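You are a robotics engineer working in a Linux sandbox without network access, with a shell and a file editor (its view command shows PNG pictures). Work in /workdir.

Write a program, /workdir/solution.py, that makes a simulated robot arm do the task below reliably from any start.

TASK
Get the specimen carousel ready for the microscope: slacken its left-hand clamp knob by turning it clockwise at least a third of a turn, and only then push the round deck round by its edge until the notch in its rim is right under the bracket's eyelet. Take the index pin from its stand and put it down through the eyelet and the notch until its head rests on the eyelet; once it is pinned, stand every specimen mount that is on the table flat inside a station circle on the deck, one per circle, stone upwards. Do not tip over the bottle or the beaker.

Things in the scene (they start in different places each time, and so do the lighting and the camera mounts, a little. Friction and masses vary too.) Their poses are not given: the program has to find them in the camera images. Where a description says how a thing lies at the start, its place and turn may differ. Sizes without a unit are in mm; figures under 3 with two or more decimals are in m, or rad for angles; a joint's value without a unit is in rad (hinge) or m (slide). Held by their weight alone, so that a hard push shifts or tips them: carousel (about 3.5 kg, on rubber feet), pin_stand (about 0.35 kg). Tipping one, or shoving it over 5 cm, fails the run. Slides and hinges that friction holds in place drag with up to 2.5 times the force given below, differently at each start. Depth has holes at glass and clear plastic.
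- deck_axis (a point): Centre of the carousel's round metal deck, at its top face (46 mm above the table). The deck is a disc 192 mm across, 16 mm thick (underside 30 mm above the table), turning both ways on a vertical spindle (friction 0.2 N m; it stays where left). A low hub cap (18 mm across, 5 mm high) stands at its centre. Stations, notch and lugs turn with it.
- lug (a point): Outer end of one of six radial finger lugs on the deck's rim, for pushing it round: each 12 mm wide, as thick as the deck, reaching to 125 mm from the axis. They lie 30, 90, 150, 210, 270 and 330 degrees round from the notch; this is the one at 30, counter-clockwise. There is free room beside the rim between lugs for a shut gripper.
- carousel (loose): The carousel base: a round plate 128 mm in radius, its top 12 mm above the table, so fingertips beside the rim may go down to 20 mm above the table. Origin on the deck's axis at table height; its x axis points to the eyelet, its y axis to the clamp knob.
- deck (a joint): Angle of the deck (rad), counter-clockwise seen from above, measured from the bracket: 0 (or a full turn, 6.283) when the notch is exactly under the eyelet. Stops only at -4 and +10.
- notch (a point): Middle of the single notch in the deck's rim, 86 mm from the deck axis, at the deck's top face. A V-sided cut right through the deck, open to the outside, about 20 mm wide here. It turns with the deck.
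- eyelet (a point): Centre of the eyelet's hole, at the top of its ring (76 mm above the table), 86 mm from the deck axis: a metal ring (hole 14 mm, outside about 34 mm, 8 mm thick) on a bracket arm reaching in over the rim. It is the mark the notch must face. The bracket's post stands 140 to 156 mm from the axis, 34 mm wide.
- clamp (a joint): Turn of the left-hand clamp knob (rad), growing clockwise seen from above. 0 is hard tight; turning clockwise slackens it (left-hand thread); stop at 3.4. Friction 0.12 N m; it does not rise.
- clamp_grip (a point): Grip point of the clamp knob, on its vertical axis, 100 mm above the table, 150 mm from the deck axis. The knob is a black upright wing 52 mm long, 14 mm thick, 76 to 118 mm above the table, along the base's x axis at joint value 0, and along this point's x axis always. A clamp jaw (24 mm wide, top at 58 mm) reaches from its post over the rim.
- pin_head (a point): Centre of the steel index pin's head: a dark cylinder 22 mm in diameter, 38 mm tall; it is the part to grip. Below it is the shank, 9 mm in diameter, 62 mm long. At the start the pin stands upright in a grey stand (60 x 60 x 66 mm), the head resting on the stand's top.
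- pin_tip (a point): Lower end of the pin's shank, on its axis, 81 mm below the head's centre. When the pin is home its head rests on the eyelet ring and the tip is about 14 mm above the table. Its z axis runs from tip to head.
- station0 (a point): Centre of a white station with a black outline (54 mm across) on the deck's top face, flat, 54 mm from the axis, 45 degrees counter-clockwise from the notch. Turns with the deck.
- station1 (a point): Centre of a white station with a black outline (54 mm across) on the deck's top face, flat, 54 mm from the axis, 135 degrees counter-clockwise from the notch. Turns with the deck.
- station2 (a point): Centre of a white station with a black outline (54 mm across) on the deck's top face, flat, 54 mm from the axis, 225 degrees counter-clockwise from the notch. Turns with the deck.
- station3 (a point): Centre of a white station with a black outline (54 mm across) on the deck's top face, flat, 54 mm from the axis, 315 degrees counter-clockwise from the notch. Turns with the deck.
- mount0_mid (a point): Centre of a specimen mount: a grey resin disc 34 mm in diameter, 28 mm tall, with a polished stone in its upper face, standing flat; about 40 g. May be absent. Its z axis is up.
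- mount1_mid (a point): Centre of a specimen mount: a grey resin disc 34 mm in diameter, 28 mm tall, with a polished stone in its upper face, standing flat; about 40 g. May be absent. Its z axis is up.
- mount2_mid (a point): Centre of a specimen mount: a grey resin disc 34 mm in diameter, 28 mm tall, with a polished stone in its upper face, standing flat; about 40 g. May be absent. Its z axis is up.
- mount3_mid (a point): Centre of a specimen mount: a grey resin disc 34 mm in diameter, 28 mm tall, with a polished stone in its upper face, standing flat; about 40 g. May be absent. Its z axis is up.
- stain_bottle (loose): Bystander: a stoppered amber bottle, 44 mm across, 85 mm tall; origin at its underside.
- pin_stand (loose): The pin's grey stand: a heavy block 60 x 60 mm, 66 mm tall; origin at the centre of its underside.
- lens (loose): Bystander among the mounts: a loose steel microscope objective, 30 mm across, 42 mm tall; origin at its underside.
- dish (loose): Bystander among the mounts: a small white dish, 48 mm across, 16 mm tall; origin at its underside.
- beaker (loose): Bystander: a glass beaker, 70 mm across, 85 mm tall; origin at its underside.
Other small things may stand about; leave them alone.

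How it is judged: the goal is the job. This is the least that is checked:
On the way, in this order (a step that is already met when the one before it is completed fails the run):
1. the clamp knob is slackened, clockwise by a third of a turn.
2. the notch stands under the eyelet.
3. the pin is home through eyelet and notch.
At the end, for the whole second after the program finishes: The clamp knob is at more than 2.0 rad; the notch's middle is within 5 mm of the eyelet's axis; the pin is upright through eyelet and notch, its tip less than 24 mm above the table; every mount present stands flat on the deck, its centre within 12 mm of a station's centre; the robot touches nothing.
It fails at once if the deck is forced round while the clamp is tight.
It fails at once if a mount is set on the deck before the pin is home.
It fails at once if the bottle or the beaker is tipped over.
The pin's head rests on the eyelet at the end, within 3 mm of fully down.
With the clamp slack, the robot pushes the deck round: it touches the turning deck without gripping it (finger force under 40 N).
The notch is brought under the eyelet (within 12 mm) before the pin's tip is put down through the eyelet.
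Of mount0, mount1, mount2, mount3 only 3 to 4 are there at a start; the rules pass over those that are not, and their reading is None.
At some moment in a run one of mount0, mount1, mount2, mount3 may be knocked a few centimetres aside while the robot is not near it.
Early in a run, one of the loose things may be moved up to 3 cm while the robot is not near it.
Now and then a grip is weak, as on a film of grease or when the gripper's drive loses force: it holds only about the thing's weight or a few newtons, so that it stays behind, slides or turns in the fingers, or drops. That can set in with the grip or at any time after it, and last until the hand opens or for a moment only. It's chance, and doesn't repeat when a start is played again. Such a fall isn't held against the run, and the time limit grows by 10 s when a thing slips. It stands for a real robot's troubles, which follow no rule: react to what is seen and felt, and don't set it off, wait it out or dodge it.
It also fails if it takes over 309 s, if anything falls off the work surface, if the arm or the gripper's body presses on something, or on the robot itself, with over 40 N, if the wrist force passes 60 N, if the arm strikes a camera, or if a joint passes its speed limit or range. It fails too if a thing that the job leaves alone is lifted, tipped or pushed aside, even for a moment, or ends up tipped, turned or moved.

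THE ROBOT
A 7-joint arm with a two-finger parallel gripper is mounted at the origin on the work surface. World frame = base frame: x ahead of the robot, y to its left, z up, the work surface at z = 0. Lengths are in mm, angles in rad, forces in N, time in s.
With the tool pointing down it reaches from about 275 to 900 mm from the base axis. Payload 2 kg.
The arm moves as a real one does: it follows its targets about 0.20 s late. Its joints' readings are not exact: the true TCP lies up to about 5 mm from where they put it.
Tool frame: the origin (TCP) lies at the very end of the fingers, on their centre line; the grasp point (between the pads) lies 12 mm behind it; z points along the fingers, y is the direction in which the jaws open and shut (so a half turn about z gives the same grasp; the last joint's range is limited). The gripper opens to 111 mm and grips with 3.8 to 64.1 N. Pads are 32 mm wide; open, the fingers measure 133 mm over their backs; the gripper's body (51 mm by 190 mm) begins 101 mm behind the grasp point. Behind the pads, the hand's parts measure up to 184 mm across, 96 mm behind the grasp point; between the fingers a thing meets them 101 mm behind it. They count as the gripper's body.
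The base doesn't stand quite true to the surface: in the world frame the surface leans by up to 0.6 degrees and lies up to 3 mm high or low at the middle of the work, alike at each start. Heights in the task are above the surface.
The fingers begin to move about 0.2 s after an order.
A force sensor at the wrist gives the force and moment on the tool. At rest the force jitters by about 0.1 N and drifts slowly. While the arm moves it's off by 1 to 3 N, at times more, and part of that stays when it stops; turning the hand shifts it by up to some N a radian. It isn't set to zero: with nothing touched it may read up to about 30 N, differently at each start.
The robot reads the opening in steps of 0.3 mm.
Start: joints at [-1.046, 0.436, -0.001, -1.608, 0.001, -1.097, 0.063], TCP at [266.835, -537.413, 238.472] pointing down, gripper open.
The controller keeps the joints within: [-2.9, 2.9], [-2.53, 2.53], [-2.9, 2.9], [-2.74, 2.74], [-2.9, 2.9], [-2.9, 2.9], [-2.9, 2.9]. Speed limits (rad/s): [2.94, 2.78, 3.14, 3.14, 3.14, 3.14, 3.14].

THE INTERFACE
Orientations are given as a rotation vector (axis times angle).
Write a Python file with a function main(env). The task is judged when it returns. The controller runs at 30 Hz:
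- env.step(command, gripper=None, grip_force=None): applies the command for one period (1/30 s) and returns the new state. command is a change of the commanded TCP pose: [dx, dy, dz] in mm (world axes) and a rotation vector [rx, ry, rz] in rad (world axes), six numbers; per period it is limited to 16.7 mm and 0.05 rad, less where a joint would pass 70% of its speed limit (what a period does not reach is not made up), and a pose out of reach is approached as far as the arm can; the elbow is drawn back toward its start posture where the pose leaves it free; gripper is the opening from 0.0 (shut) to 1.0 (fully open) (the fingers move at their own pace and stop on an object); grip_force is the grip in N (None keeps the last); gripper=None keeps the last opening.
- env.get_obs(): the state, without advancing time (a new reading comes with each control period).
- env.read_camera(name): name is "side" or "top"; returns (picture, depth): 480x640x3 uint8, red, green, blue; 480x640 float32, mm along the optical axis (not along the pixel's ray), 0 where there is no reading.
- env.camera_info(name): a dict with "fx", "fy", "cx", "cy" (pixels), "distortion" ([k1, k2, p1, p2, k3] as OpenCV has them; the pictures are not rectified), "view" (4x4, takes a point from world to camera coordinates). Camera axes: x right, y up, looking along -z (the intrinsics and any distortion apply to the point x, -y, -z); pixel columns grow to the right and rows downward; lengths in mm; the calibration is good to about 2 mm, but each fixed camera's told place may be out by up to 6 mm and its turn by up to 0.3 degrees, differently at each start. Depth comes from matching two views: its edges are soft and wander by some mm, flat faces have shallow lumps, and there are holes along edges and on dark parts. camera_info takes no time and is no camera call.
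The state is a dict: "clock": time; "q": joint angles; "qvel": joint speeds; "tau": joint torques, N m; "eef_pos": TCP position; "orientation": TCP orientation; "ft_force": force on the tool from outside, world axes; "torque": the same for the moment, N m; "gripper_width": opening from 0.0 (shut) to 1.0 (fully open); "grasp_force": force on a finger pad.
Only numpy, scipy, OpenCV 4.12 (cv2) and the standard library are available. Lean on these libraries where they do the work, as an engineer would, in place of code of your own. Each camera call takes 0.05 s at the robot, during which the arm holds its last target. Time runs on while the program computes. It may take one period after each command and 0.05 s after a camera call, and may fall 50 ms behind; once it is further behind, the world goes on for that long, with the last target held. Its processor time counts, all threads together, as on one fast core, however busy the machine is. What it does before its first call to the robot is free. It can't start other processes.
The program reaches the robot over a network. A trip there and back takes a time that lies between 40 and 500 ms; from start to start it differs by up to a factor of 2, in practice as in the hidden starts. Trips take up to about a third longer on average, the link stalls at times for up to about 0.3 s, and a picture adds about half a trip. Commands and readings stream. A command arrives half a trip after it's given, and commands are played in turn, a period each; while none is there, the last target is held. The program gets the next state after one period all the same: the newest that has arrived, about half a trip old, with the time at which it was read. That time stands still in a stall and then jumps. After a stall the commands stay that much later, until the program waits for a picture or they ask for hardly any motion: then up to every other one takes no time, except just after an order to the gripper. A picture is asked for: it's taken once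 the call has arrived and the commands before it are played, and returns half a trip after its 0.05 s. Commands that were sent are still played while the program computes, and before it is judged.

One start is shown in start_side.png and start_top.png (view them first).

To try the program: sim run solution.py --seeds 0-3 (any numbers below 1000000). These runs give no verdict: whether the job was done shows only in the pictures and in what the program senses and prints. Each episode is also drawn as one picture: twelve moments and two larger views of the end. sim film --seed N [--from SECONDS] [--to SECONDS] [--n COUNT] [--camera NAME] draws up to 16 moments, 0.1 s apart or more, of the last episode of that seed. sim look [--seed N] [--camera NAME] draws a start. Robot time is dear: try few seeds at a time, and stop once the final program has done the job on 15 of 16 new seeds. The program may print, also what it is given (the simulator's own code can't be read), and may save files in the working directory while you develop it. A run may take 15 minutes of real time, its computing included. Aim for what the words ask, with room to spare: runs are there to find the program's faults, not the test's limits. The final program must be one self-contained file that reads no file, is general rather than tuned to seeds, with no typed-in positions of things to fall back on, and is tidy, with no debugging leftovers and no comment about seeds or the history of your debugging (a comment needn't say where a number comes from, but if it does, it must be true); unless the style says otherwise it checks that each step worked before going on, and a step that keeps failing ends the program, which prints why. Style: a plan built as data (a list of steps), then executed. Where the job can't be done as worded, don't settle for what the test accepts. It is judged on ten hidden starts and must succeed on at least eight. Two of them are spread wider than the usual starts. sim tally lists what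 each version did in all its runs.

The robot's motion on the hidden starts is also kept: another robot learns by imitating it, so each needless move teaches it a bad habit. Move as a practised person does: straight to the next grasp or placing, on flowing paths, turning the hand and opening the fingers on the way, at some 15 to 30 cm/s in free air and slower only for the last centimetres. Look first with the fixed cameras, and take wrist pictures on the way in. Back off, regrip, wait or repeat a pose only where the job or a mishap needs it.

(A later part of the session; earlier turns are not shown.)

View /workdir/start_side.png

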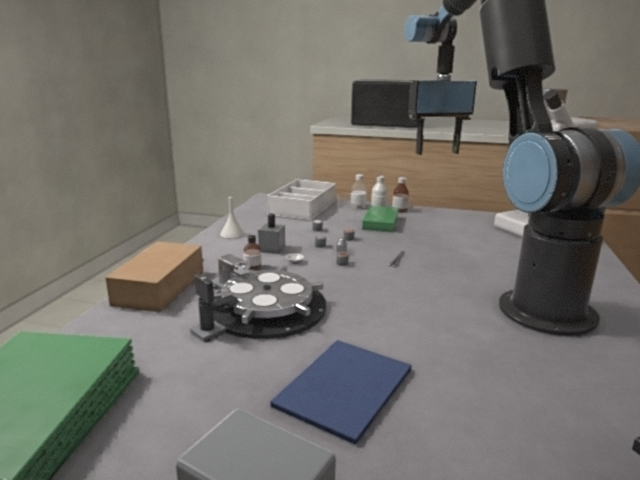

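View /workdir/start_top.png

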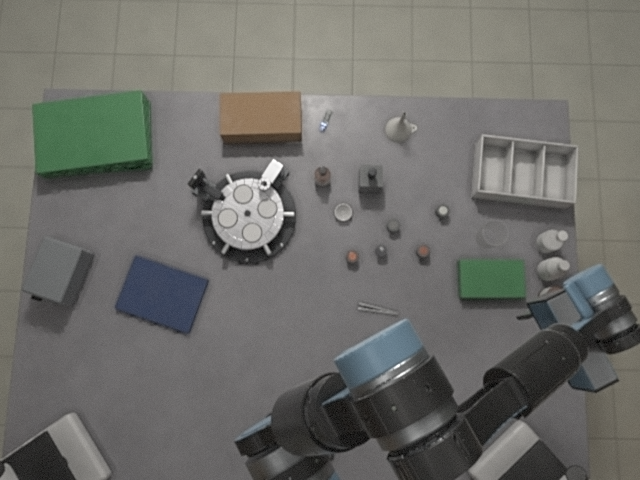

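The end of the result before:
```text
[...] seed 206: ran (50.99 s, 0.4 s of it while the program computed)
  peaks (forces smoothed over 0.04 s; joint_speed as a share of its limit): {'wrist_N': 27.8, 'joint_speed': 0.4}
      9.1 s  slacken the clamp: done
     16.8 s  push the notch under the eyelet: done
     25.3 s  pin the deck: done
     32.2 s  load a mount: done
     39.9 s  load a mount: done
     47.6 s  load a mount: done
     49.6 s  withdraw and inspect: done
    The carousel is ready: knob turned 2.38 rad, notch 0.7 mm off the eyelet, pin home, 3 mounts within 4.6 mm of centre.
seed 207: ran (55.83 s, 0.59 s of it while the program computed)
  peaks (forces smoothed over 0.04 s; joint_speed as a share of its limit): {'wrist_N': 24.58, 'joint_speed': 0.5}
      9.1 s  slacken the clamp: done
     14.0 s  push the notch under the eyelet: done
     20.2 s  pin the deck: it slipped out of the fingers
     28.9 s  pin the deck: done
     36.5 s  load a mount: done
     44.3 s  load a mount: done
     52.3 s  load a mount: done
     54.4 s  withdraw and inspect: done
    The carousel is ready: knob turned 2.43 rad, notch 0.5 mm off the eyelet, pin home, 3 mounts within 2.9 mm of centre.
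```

```bash
cd /workdir && for s in 208-209 210-211 212-213 214-215; do sim run solution.py --seeds $s > f$s.txt 2>&1 & done; wait; cat f208-*.txt f21[0-5]-*.txt | grep -v "drawn\|printed:\|^2 run\|survey the table: done"; sim film --seed 202 --from 30 --to 90 --n 16 --camera side; sim tally | tail -3
cat > ends.py <<'E'
import cv2,glob,numpy as np,sys
a=int(sys.argv[1]);T=[];Sd=[]
for s in range(a,a+8):
    f=sorted(glob.glob('/workdir/pics/film_*_%d.png'%s))[-1];im=cv2.imread(f)[675:1125]
    t=cv2.resize(im[110:320,130:470],None,fx=1.4,fy=1.4,interpolation=cv2.INTER_CUBIC);cv2.putText(t,str(s),(5,20),0,.7,(0,255,255),2)
    d=cv2.resize(im[200:340,760:998],None,fx=2,fy=2,interpolation=cv2.INTER_CUBIC);T.append(np.vstack([t,d]))
cv2.imwrite('/workdir/pics/e%d.png'%a,np.vstack([np.hstack(T[:4]),np.hstack(T[4:])]))
E
python ends.py 200; python ends.py 208
```

View /workdir/pics/e200.png

View /workdir/pics/e208.png

```text
seed 208: ran (57.03 s, 0.44 s of it while the program computed)
  peaks (forces smoothed over 0.04 s; joint_speed as a share of its limit): {'wrist_N': 28.94, 'joint_speed': 0.51}
      9.4 s  slacken the clamp: done
     13.8 s  push the notch under the eyelet: done
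     22.0 s  pin the deck: done
     29.0 s  load a mount: done
     37.5 s  load a mount: done
     45.4 s  load a mount: done
     53.5 s  load a mount: done
     55.6 s  withdraw and inspect: done
    The carousel is ready: knob turned 2.42 rad, notch 0.5 mm off the eyelet, pin home, 4 mounts within 1.7 mm of centre.
seed 209: ran (57.57 s, 0.41 s of it while the program computed)
  peaks (forces smoothed over 0.04 s; joint_speed as a share of its limit): {'wrist_N': 29.27, 'joint_speed': 0.46}
     10.1 s  slacken the clamp: done
     15.2 s  push the notch under the eyelet: done
     24.4 s  pin the deck: done
     30.8 s  load a mount: done
     38.4 s  load a mount: done
     45.7 s  load a mount: done
     54.0 s  load a mount: done
     56.1 s  withdraw and inspect: done
    The carousel is ready: knob turned 2.43 rad, notch 0.8 mm off the eyelet, pin home, 4 mounts within 1.9 mm of centre.
seed 210: ran (63.71 s, 0.54 s of it while the program computed)
  peaks (forces smoothed over 0.04 s; joint_speed as a share of its limit): {'wrist_N': 27.98, 'joint_speed': 0.49}
      9.3 s  slacken the clamp: done
     13.9 s  push the notch under the eyelet: done
     22.8 s  pin the deck: done
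     30.0 s  load a mount: done
     37.9 s  load a mount: done
     45.6 s  load a mount: done
     50.8 s  load a mount: it slipped out of the fingers
     55.7 s  load a mount: it slipped out of the fingers
     60.6 s  load a mount: done
     62.3 s  withdraw and inspect: done
    The carousel is ready: knob turned 2.43 rad, notch 0.1 mm off the eyelet, pin home, 3 mounts within 2.7 mm of centre.
seed 211: ran (57.72 s, 0.46 s of it while the program computed)
  peaks (forces smoothed over 0.04 s; joint_speed as a share of its limit): {'wrist_N': 29.86, 'joint_speed': 0.48}
      9.9 s  slacken the clamp: done
     15.4 s  push the notch under the eyelet: done
     23.0 s  pin the deck: it slipped out of the fingers
     32.8 s  pin the deck: done
     39.2 s  load a mount: done
     46.2 s  load a mount: done
     54.3 s  load a mount: done
     56.3 s  withdraw and inspect: done
    The carousel is ready: knob turned 2.42 rad, notch 0.6 mm off the eyelet, pin home, 3 mounts within 1.3 mm of centre.
seed 212: ran (57.98 s, 0.43 s of it while the program computed)
  peaks (forces smoothed over 0.04 s; joint_speed as a share of its limit): {'wrist_N': 28.01, 'joint_speed': 0.34}
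      9.1 s  slacken the clamp: done
     14.1 s  push the notch under the eyelet: done
     24.2 s  pin the deck: done
     30.4 s  load a mount: done
     38.5 s  load a mount: done
     46.8 s  load a mount: done
     54.7 s  load a mount: done
     56.6 s  withdraw and inspect: done
    The carousel is ready: knob turned 2.43 rad, notch 0.2 mm off the eyelet, pin home, 4 mounts within 1.6 mm of centre.
seed 213: ran (52.93 s, 0.39 s of it while the program computed)
  peaks (forces smoothed over 0.04 s; joint_speed as a share of its limit): {'wrist_N': 27.33, 'joint_speed': 0.48}
      9.2 s  slacken the clamp: done
     14.7 s  push the notch under the eyelet: done
     24.6 s  pin the deck: done
     31.8 s  load a mount: done
     40.8 s  load a mount: done
     49.5 s  load a mount: done
     51.5 s  withdraw and inspect: done
    The carousel is ready: knob turned 2.42 rad, notch 1.4 mm off the eyelet, pin home, 3 mounts within 6.1 mm of centre.
seed 214: ran (47.03 s, 0.23 s of it while the program computed)
  peaks (forces smoothed over 0.04 s; joint_speed as a share of its limit): {'wrist_N': 26.45, 'joint_speed': 0.42}
      8.5 s  slacken the clamp: done
     14.4 s  push the notch under the eyelet: done
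     23.2 s  pin the deck: done
     29.5 s  load a mount: done
     35.9 s  load a mount: done
     43.4 s  load a mount: done
     45.7 s  withdraw and inspect: done
    The carousel is ready: knob turned 2.43 rad, notch 1.2 mm off the eyelet, pin home, 3 mounts within 3.4 mm of centre.
seed 215: ran (63.75 s, 0.44 s of it while the program computed)
  peaks (forces smoothed over 0.04 s; joint_speed as a share of its limit): {'wrist_N': 24.96, 'joint_speed': 0.43}
      8.5 s  slacken the clamp: done
     14.6 s  push the notch under the eyelet: done
     23.3 s  pin the deck: done
     30.1 s  load a mount: done
     38.2 s  load a mount: done
     46.5 s  load a mount: done
     55.2 s  load a mount: done
     60.3 s  load a mount: done
     62.3 s  withdraw and inspect: done
    The carousel is ready: knob turned 2.38 rad, notch 1.6 mm off the eyelet, pin home, 4 mounts within 1.4 mm of centre.
picture: /workdir/pics/part_8_202.png
version 21, solution.py: 8 runs, on seeds 100-107; peak wrist force 69 N, highest fall 0 mm, largest shift of a thing to be left alone 3 mm
version 22, solution.py: 8 runs, on seeds 110-117; peak wrist force 31 N, highest fall 7 mm, largest shift of a thing to be left alone 11 mm
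version 23, solution.py as it stands: 16 runs, on seeds 200-215; peak wrist force 30 N, highest fall 6 mm, largest shift of a thing to be left alone 6 mm
```

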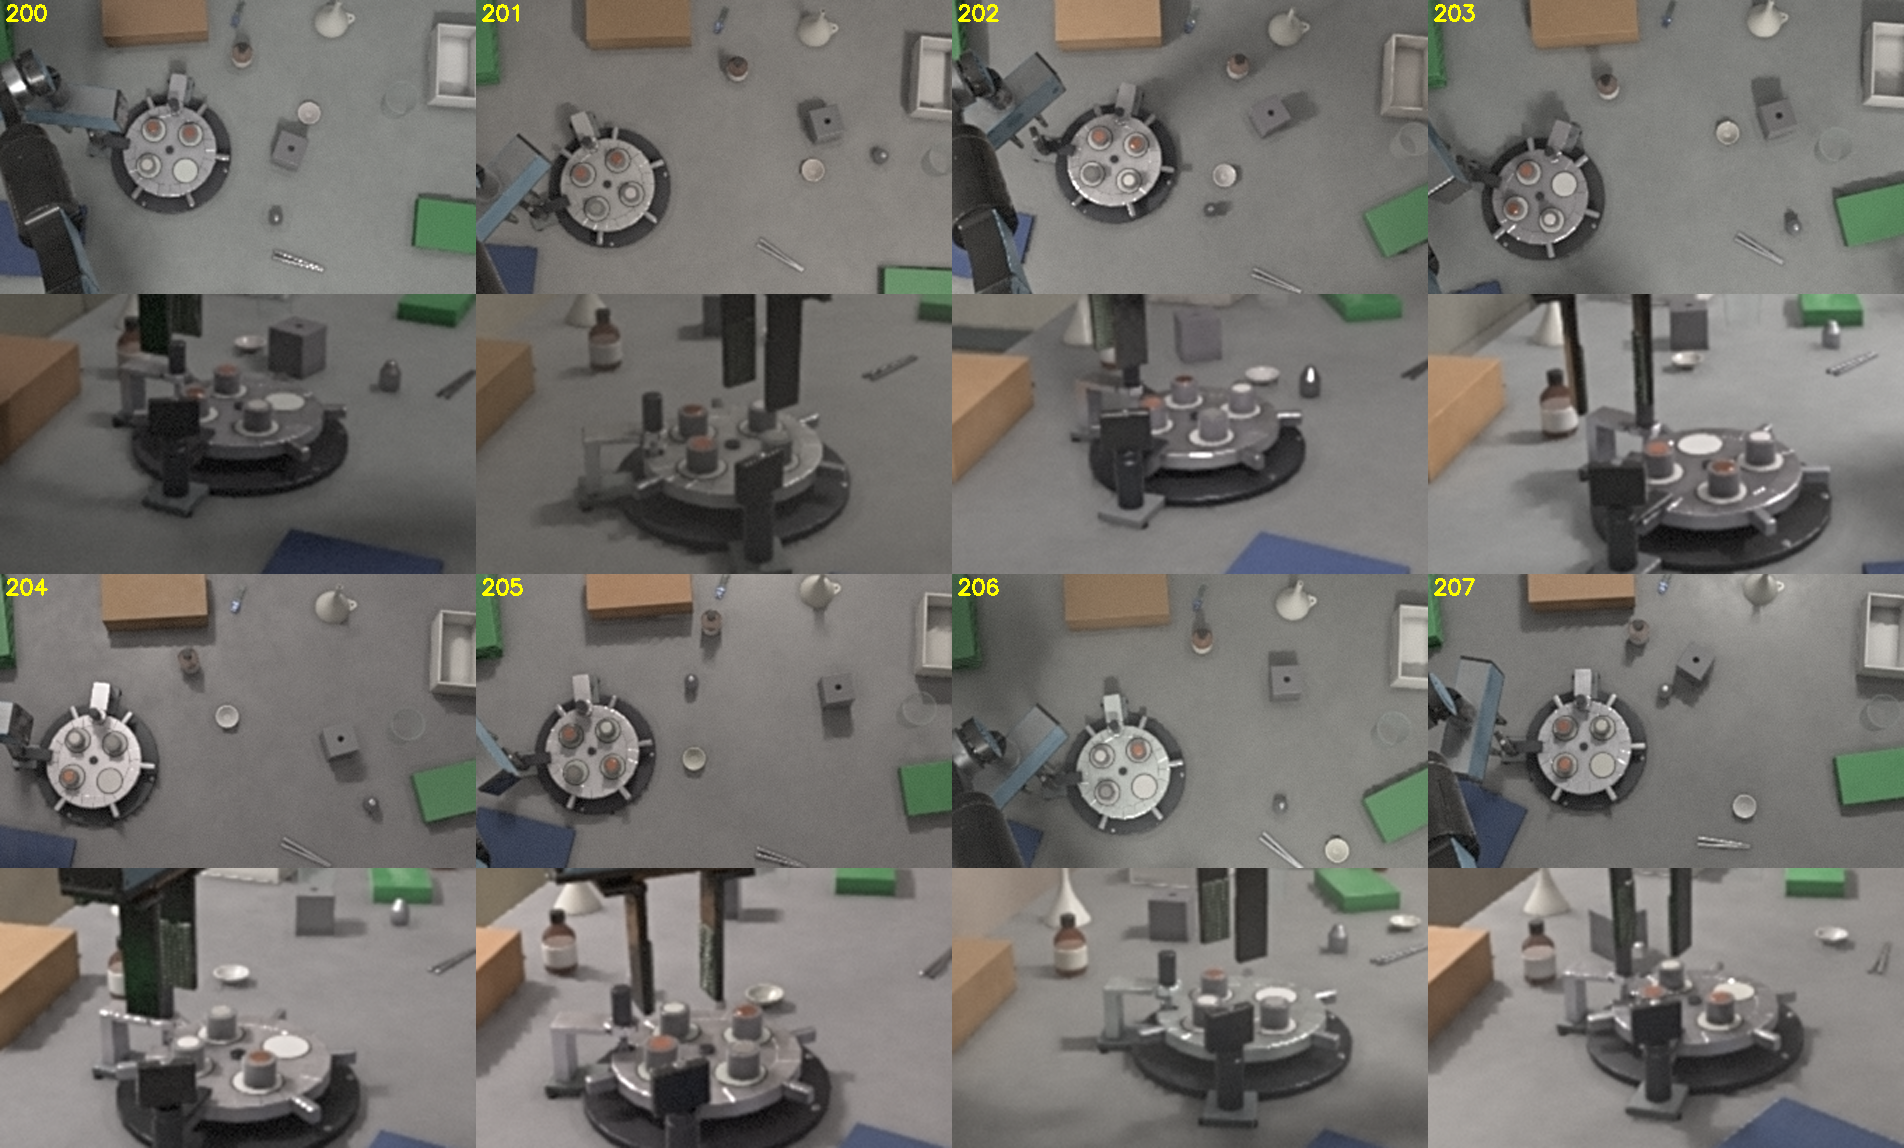

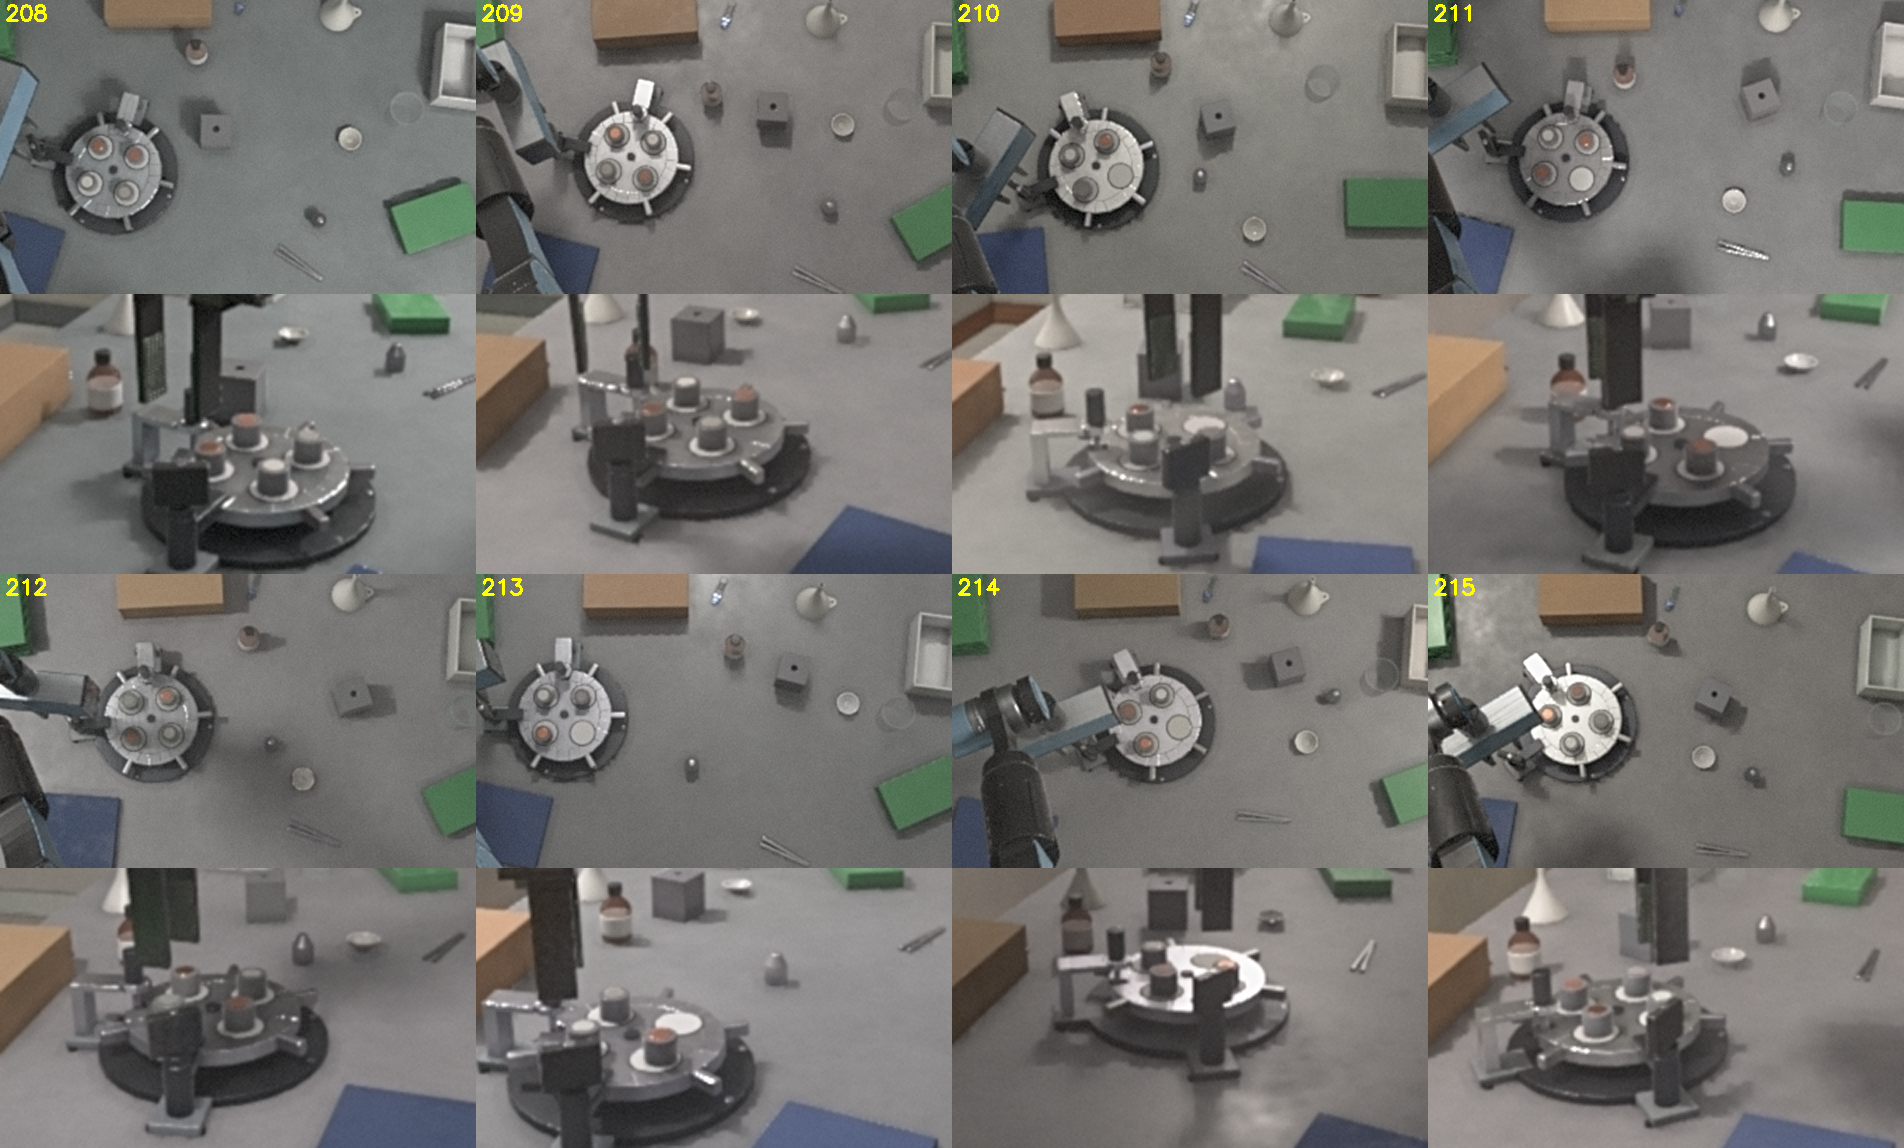

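```bash
cd /workdir && for s in $(seq 110 117) $(seq 200 215); do sim look --seed $s --camera top; done > looks.txt 2>&1; head -3 looks.txt; python - <<'E'
import cv2,glob,re,numpy as np
fs=re.findall(r'/workdir/\S+png',open('/workdir/looks.txt').read())
seeds=list(range(110,118))+list(range(200,216));print(len(fs),cv2.imread(fs[0]).shape)
ims=[]
for s,f in zip(seeds,fs):
    a=cv2.resize(cv2.imread(f),(600,450),interpolation=cv2.INTER_AREA)
    g=sorted(glob.glob('/workdir/pics/film_*_%d.png'%s))[0];b=cv2.imread(g)[675:1125,:600]
    A,B=[cv2.cvtColor(x,6).astype(np.float32) for x in(a,b)]
    A,B=[np.clip(128+200*(np.log(x+15)-cv2.GaussianBlur(np.log(x+15),(0,0),9)),0,255).astype(np.uint8) for x in(A,B)]
    im=np.dstack([B,B,A])[110:330,150:480]
    im=cv2.resize(im,None,fx=1.9,fy=1.9,interpolation=cv2.INTER_CUBIC);cv2.putText(im,str(s),(5,20),0,.7,(0,255,255),2);ims.append(im)
for n in range(3):
    I=ims[8*n:8*n+8]+[ims[0]*0];cv2.imwrite('/workdir/pics/d%d.png'%n,np.vstack([np.hstack(I[i:i+3]) for i in(0,3,6)]))
E
```

View /workdir/pics/d0.png

```text
picture: /workdir/pics/look_3.png
picture: /workdir/pics/look_4.png
picture: /workdir/pics/look_5.png
24 (480, 640, 3)
```

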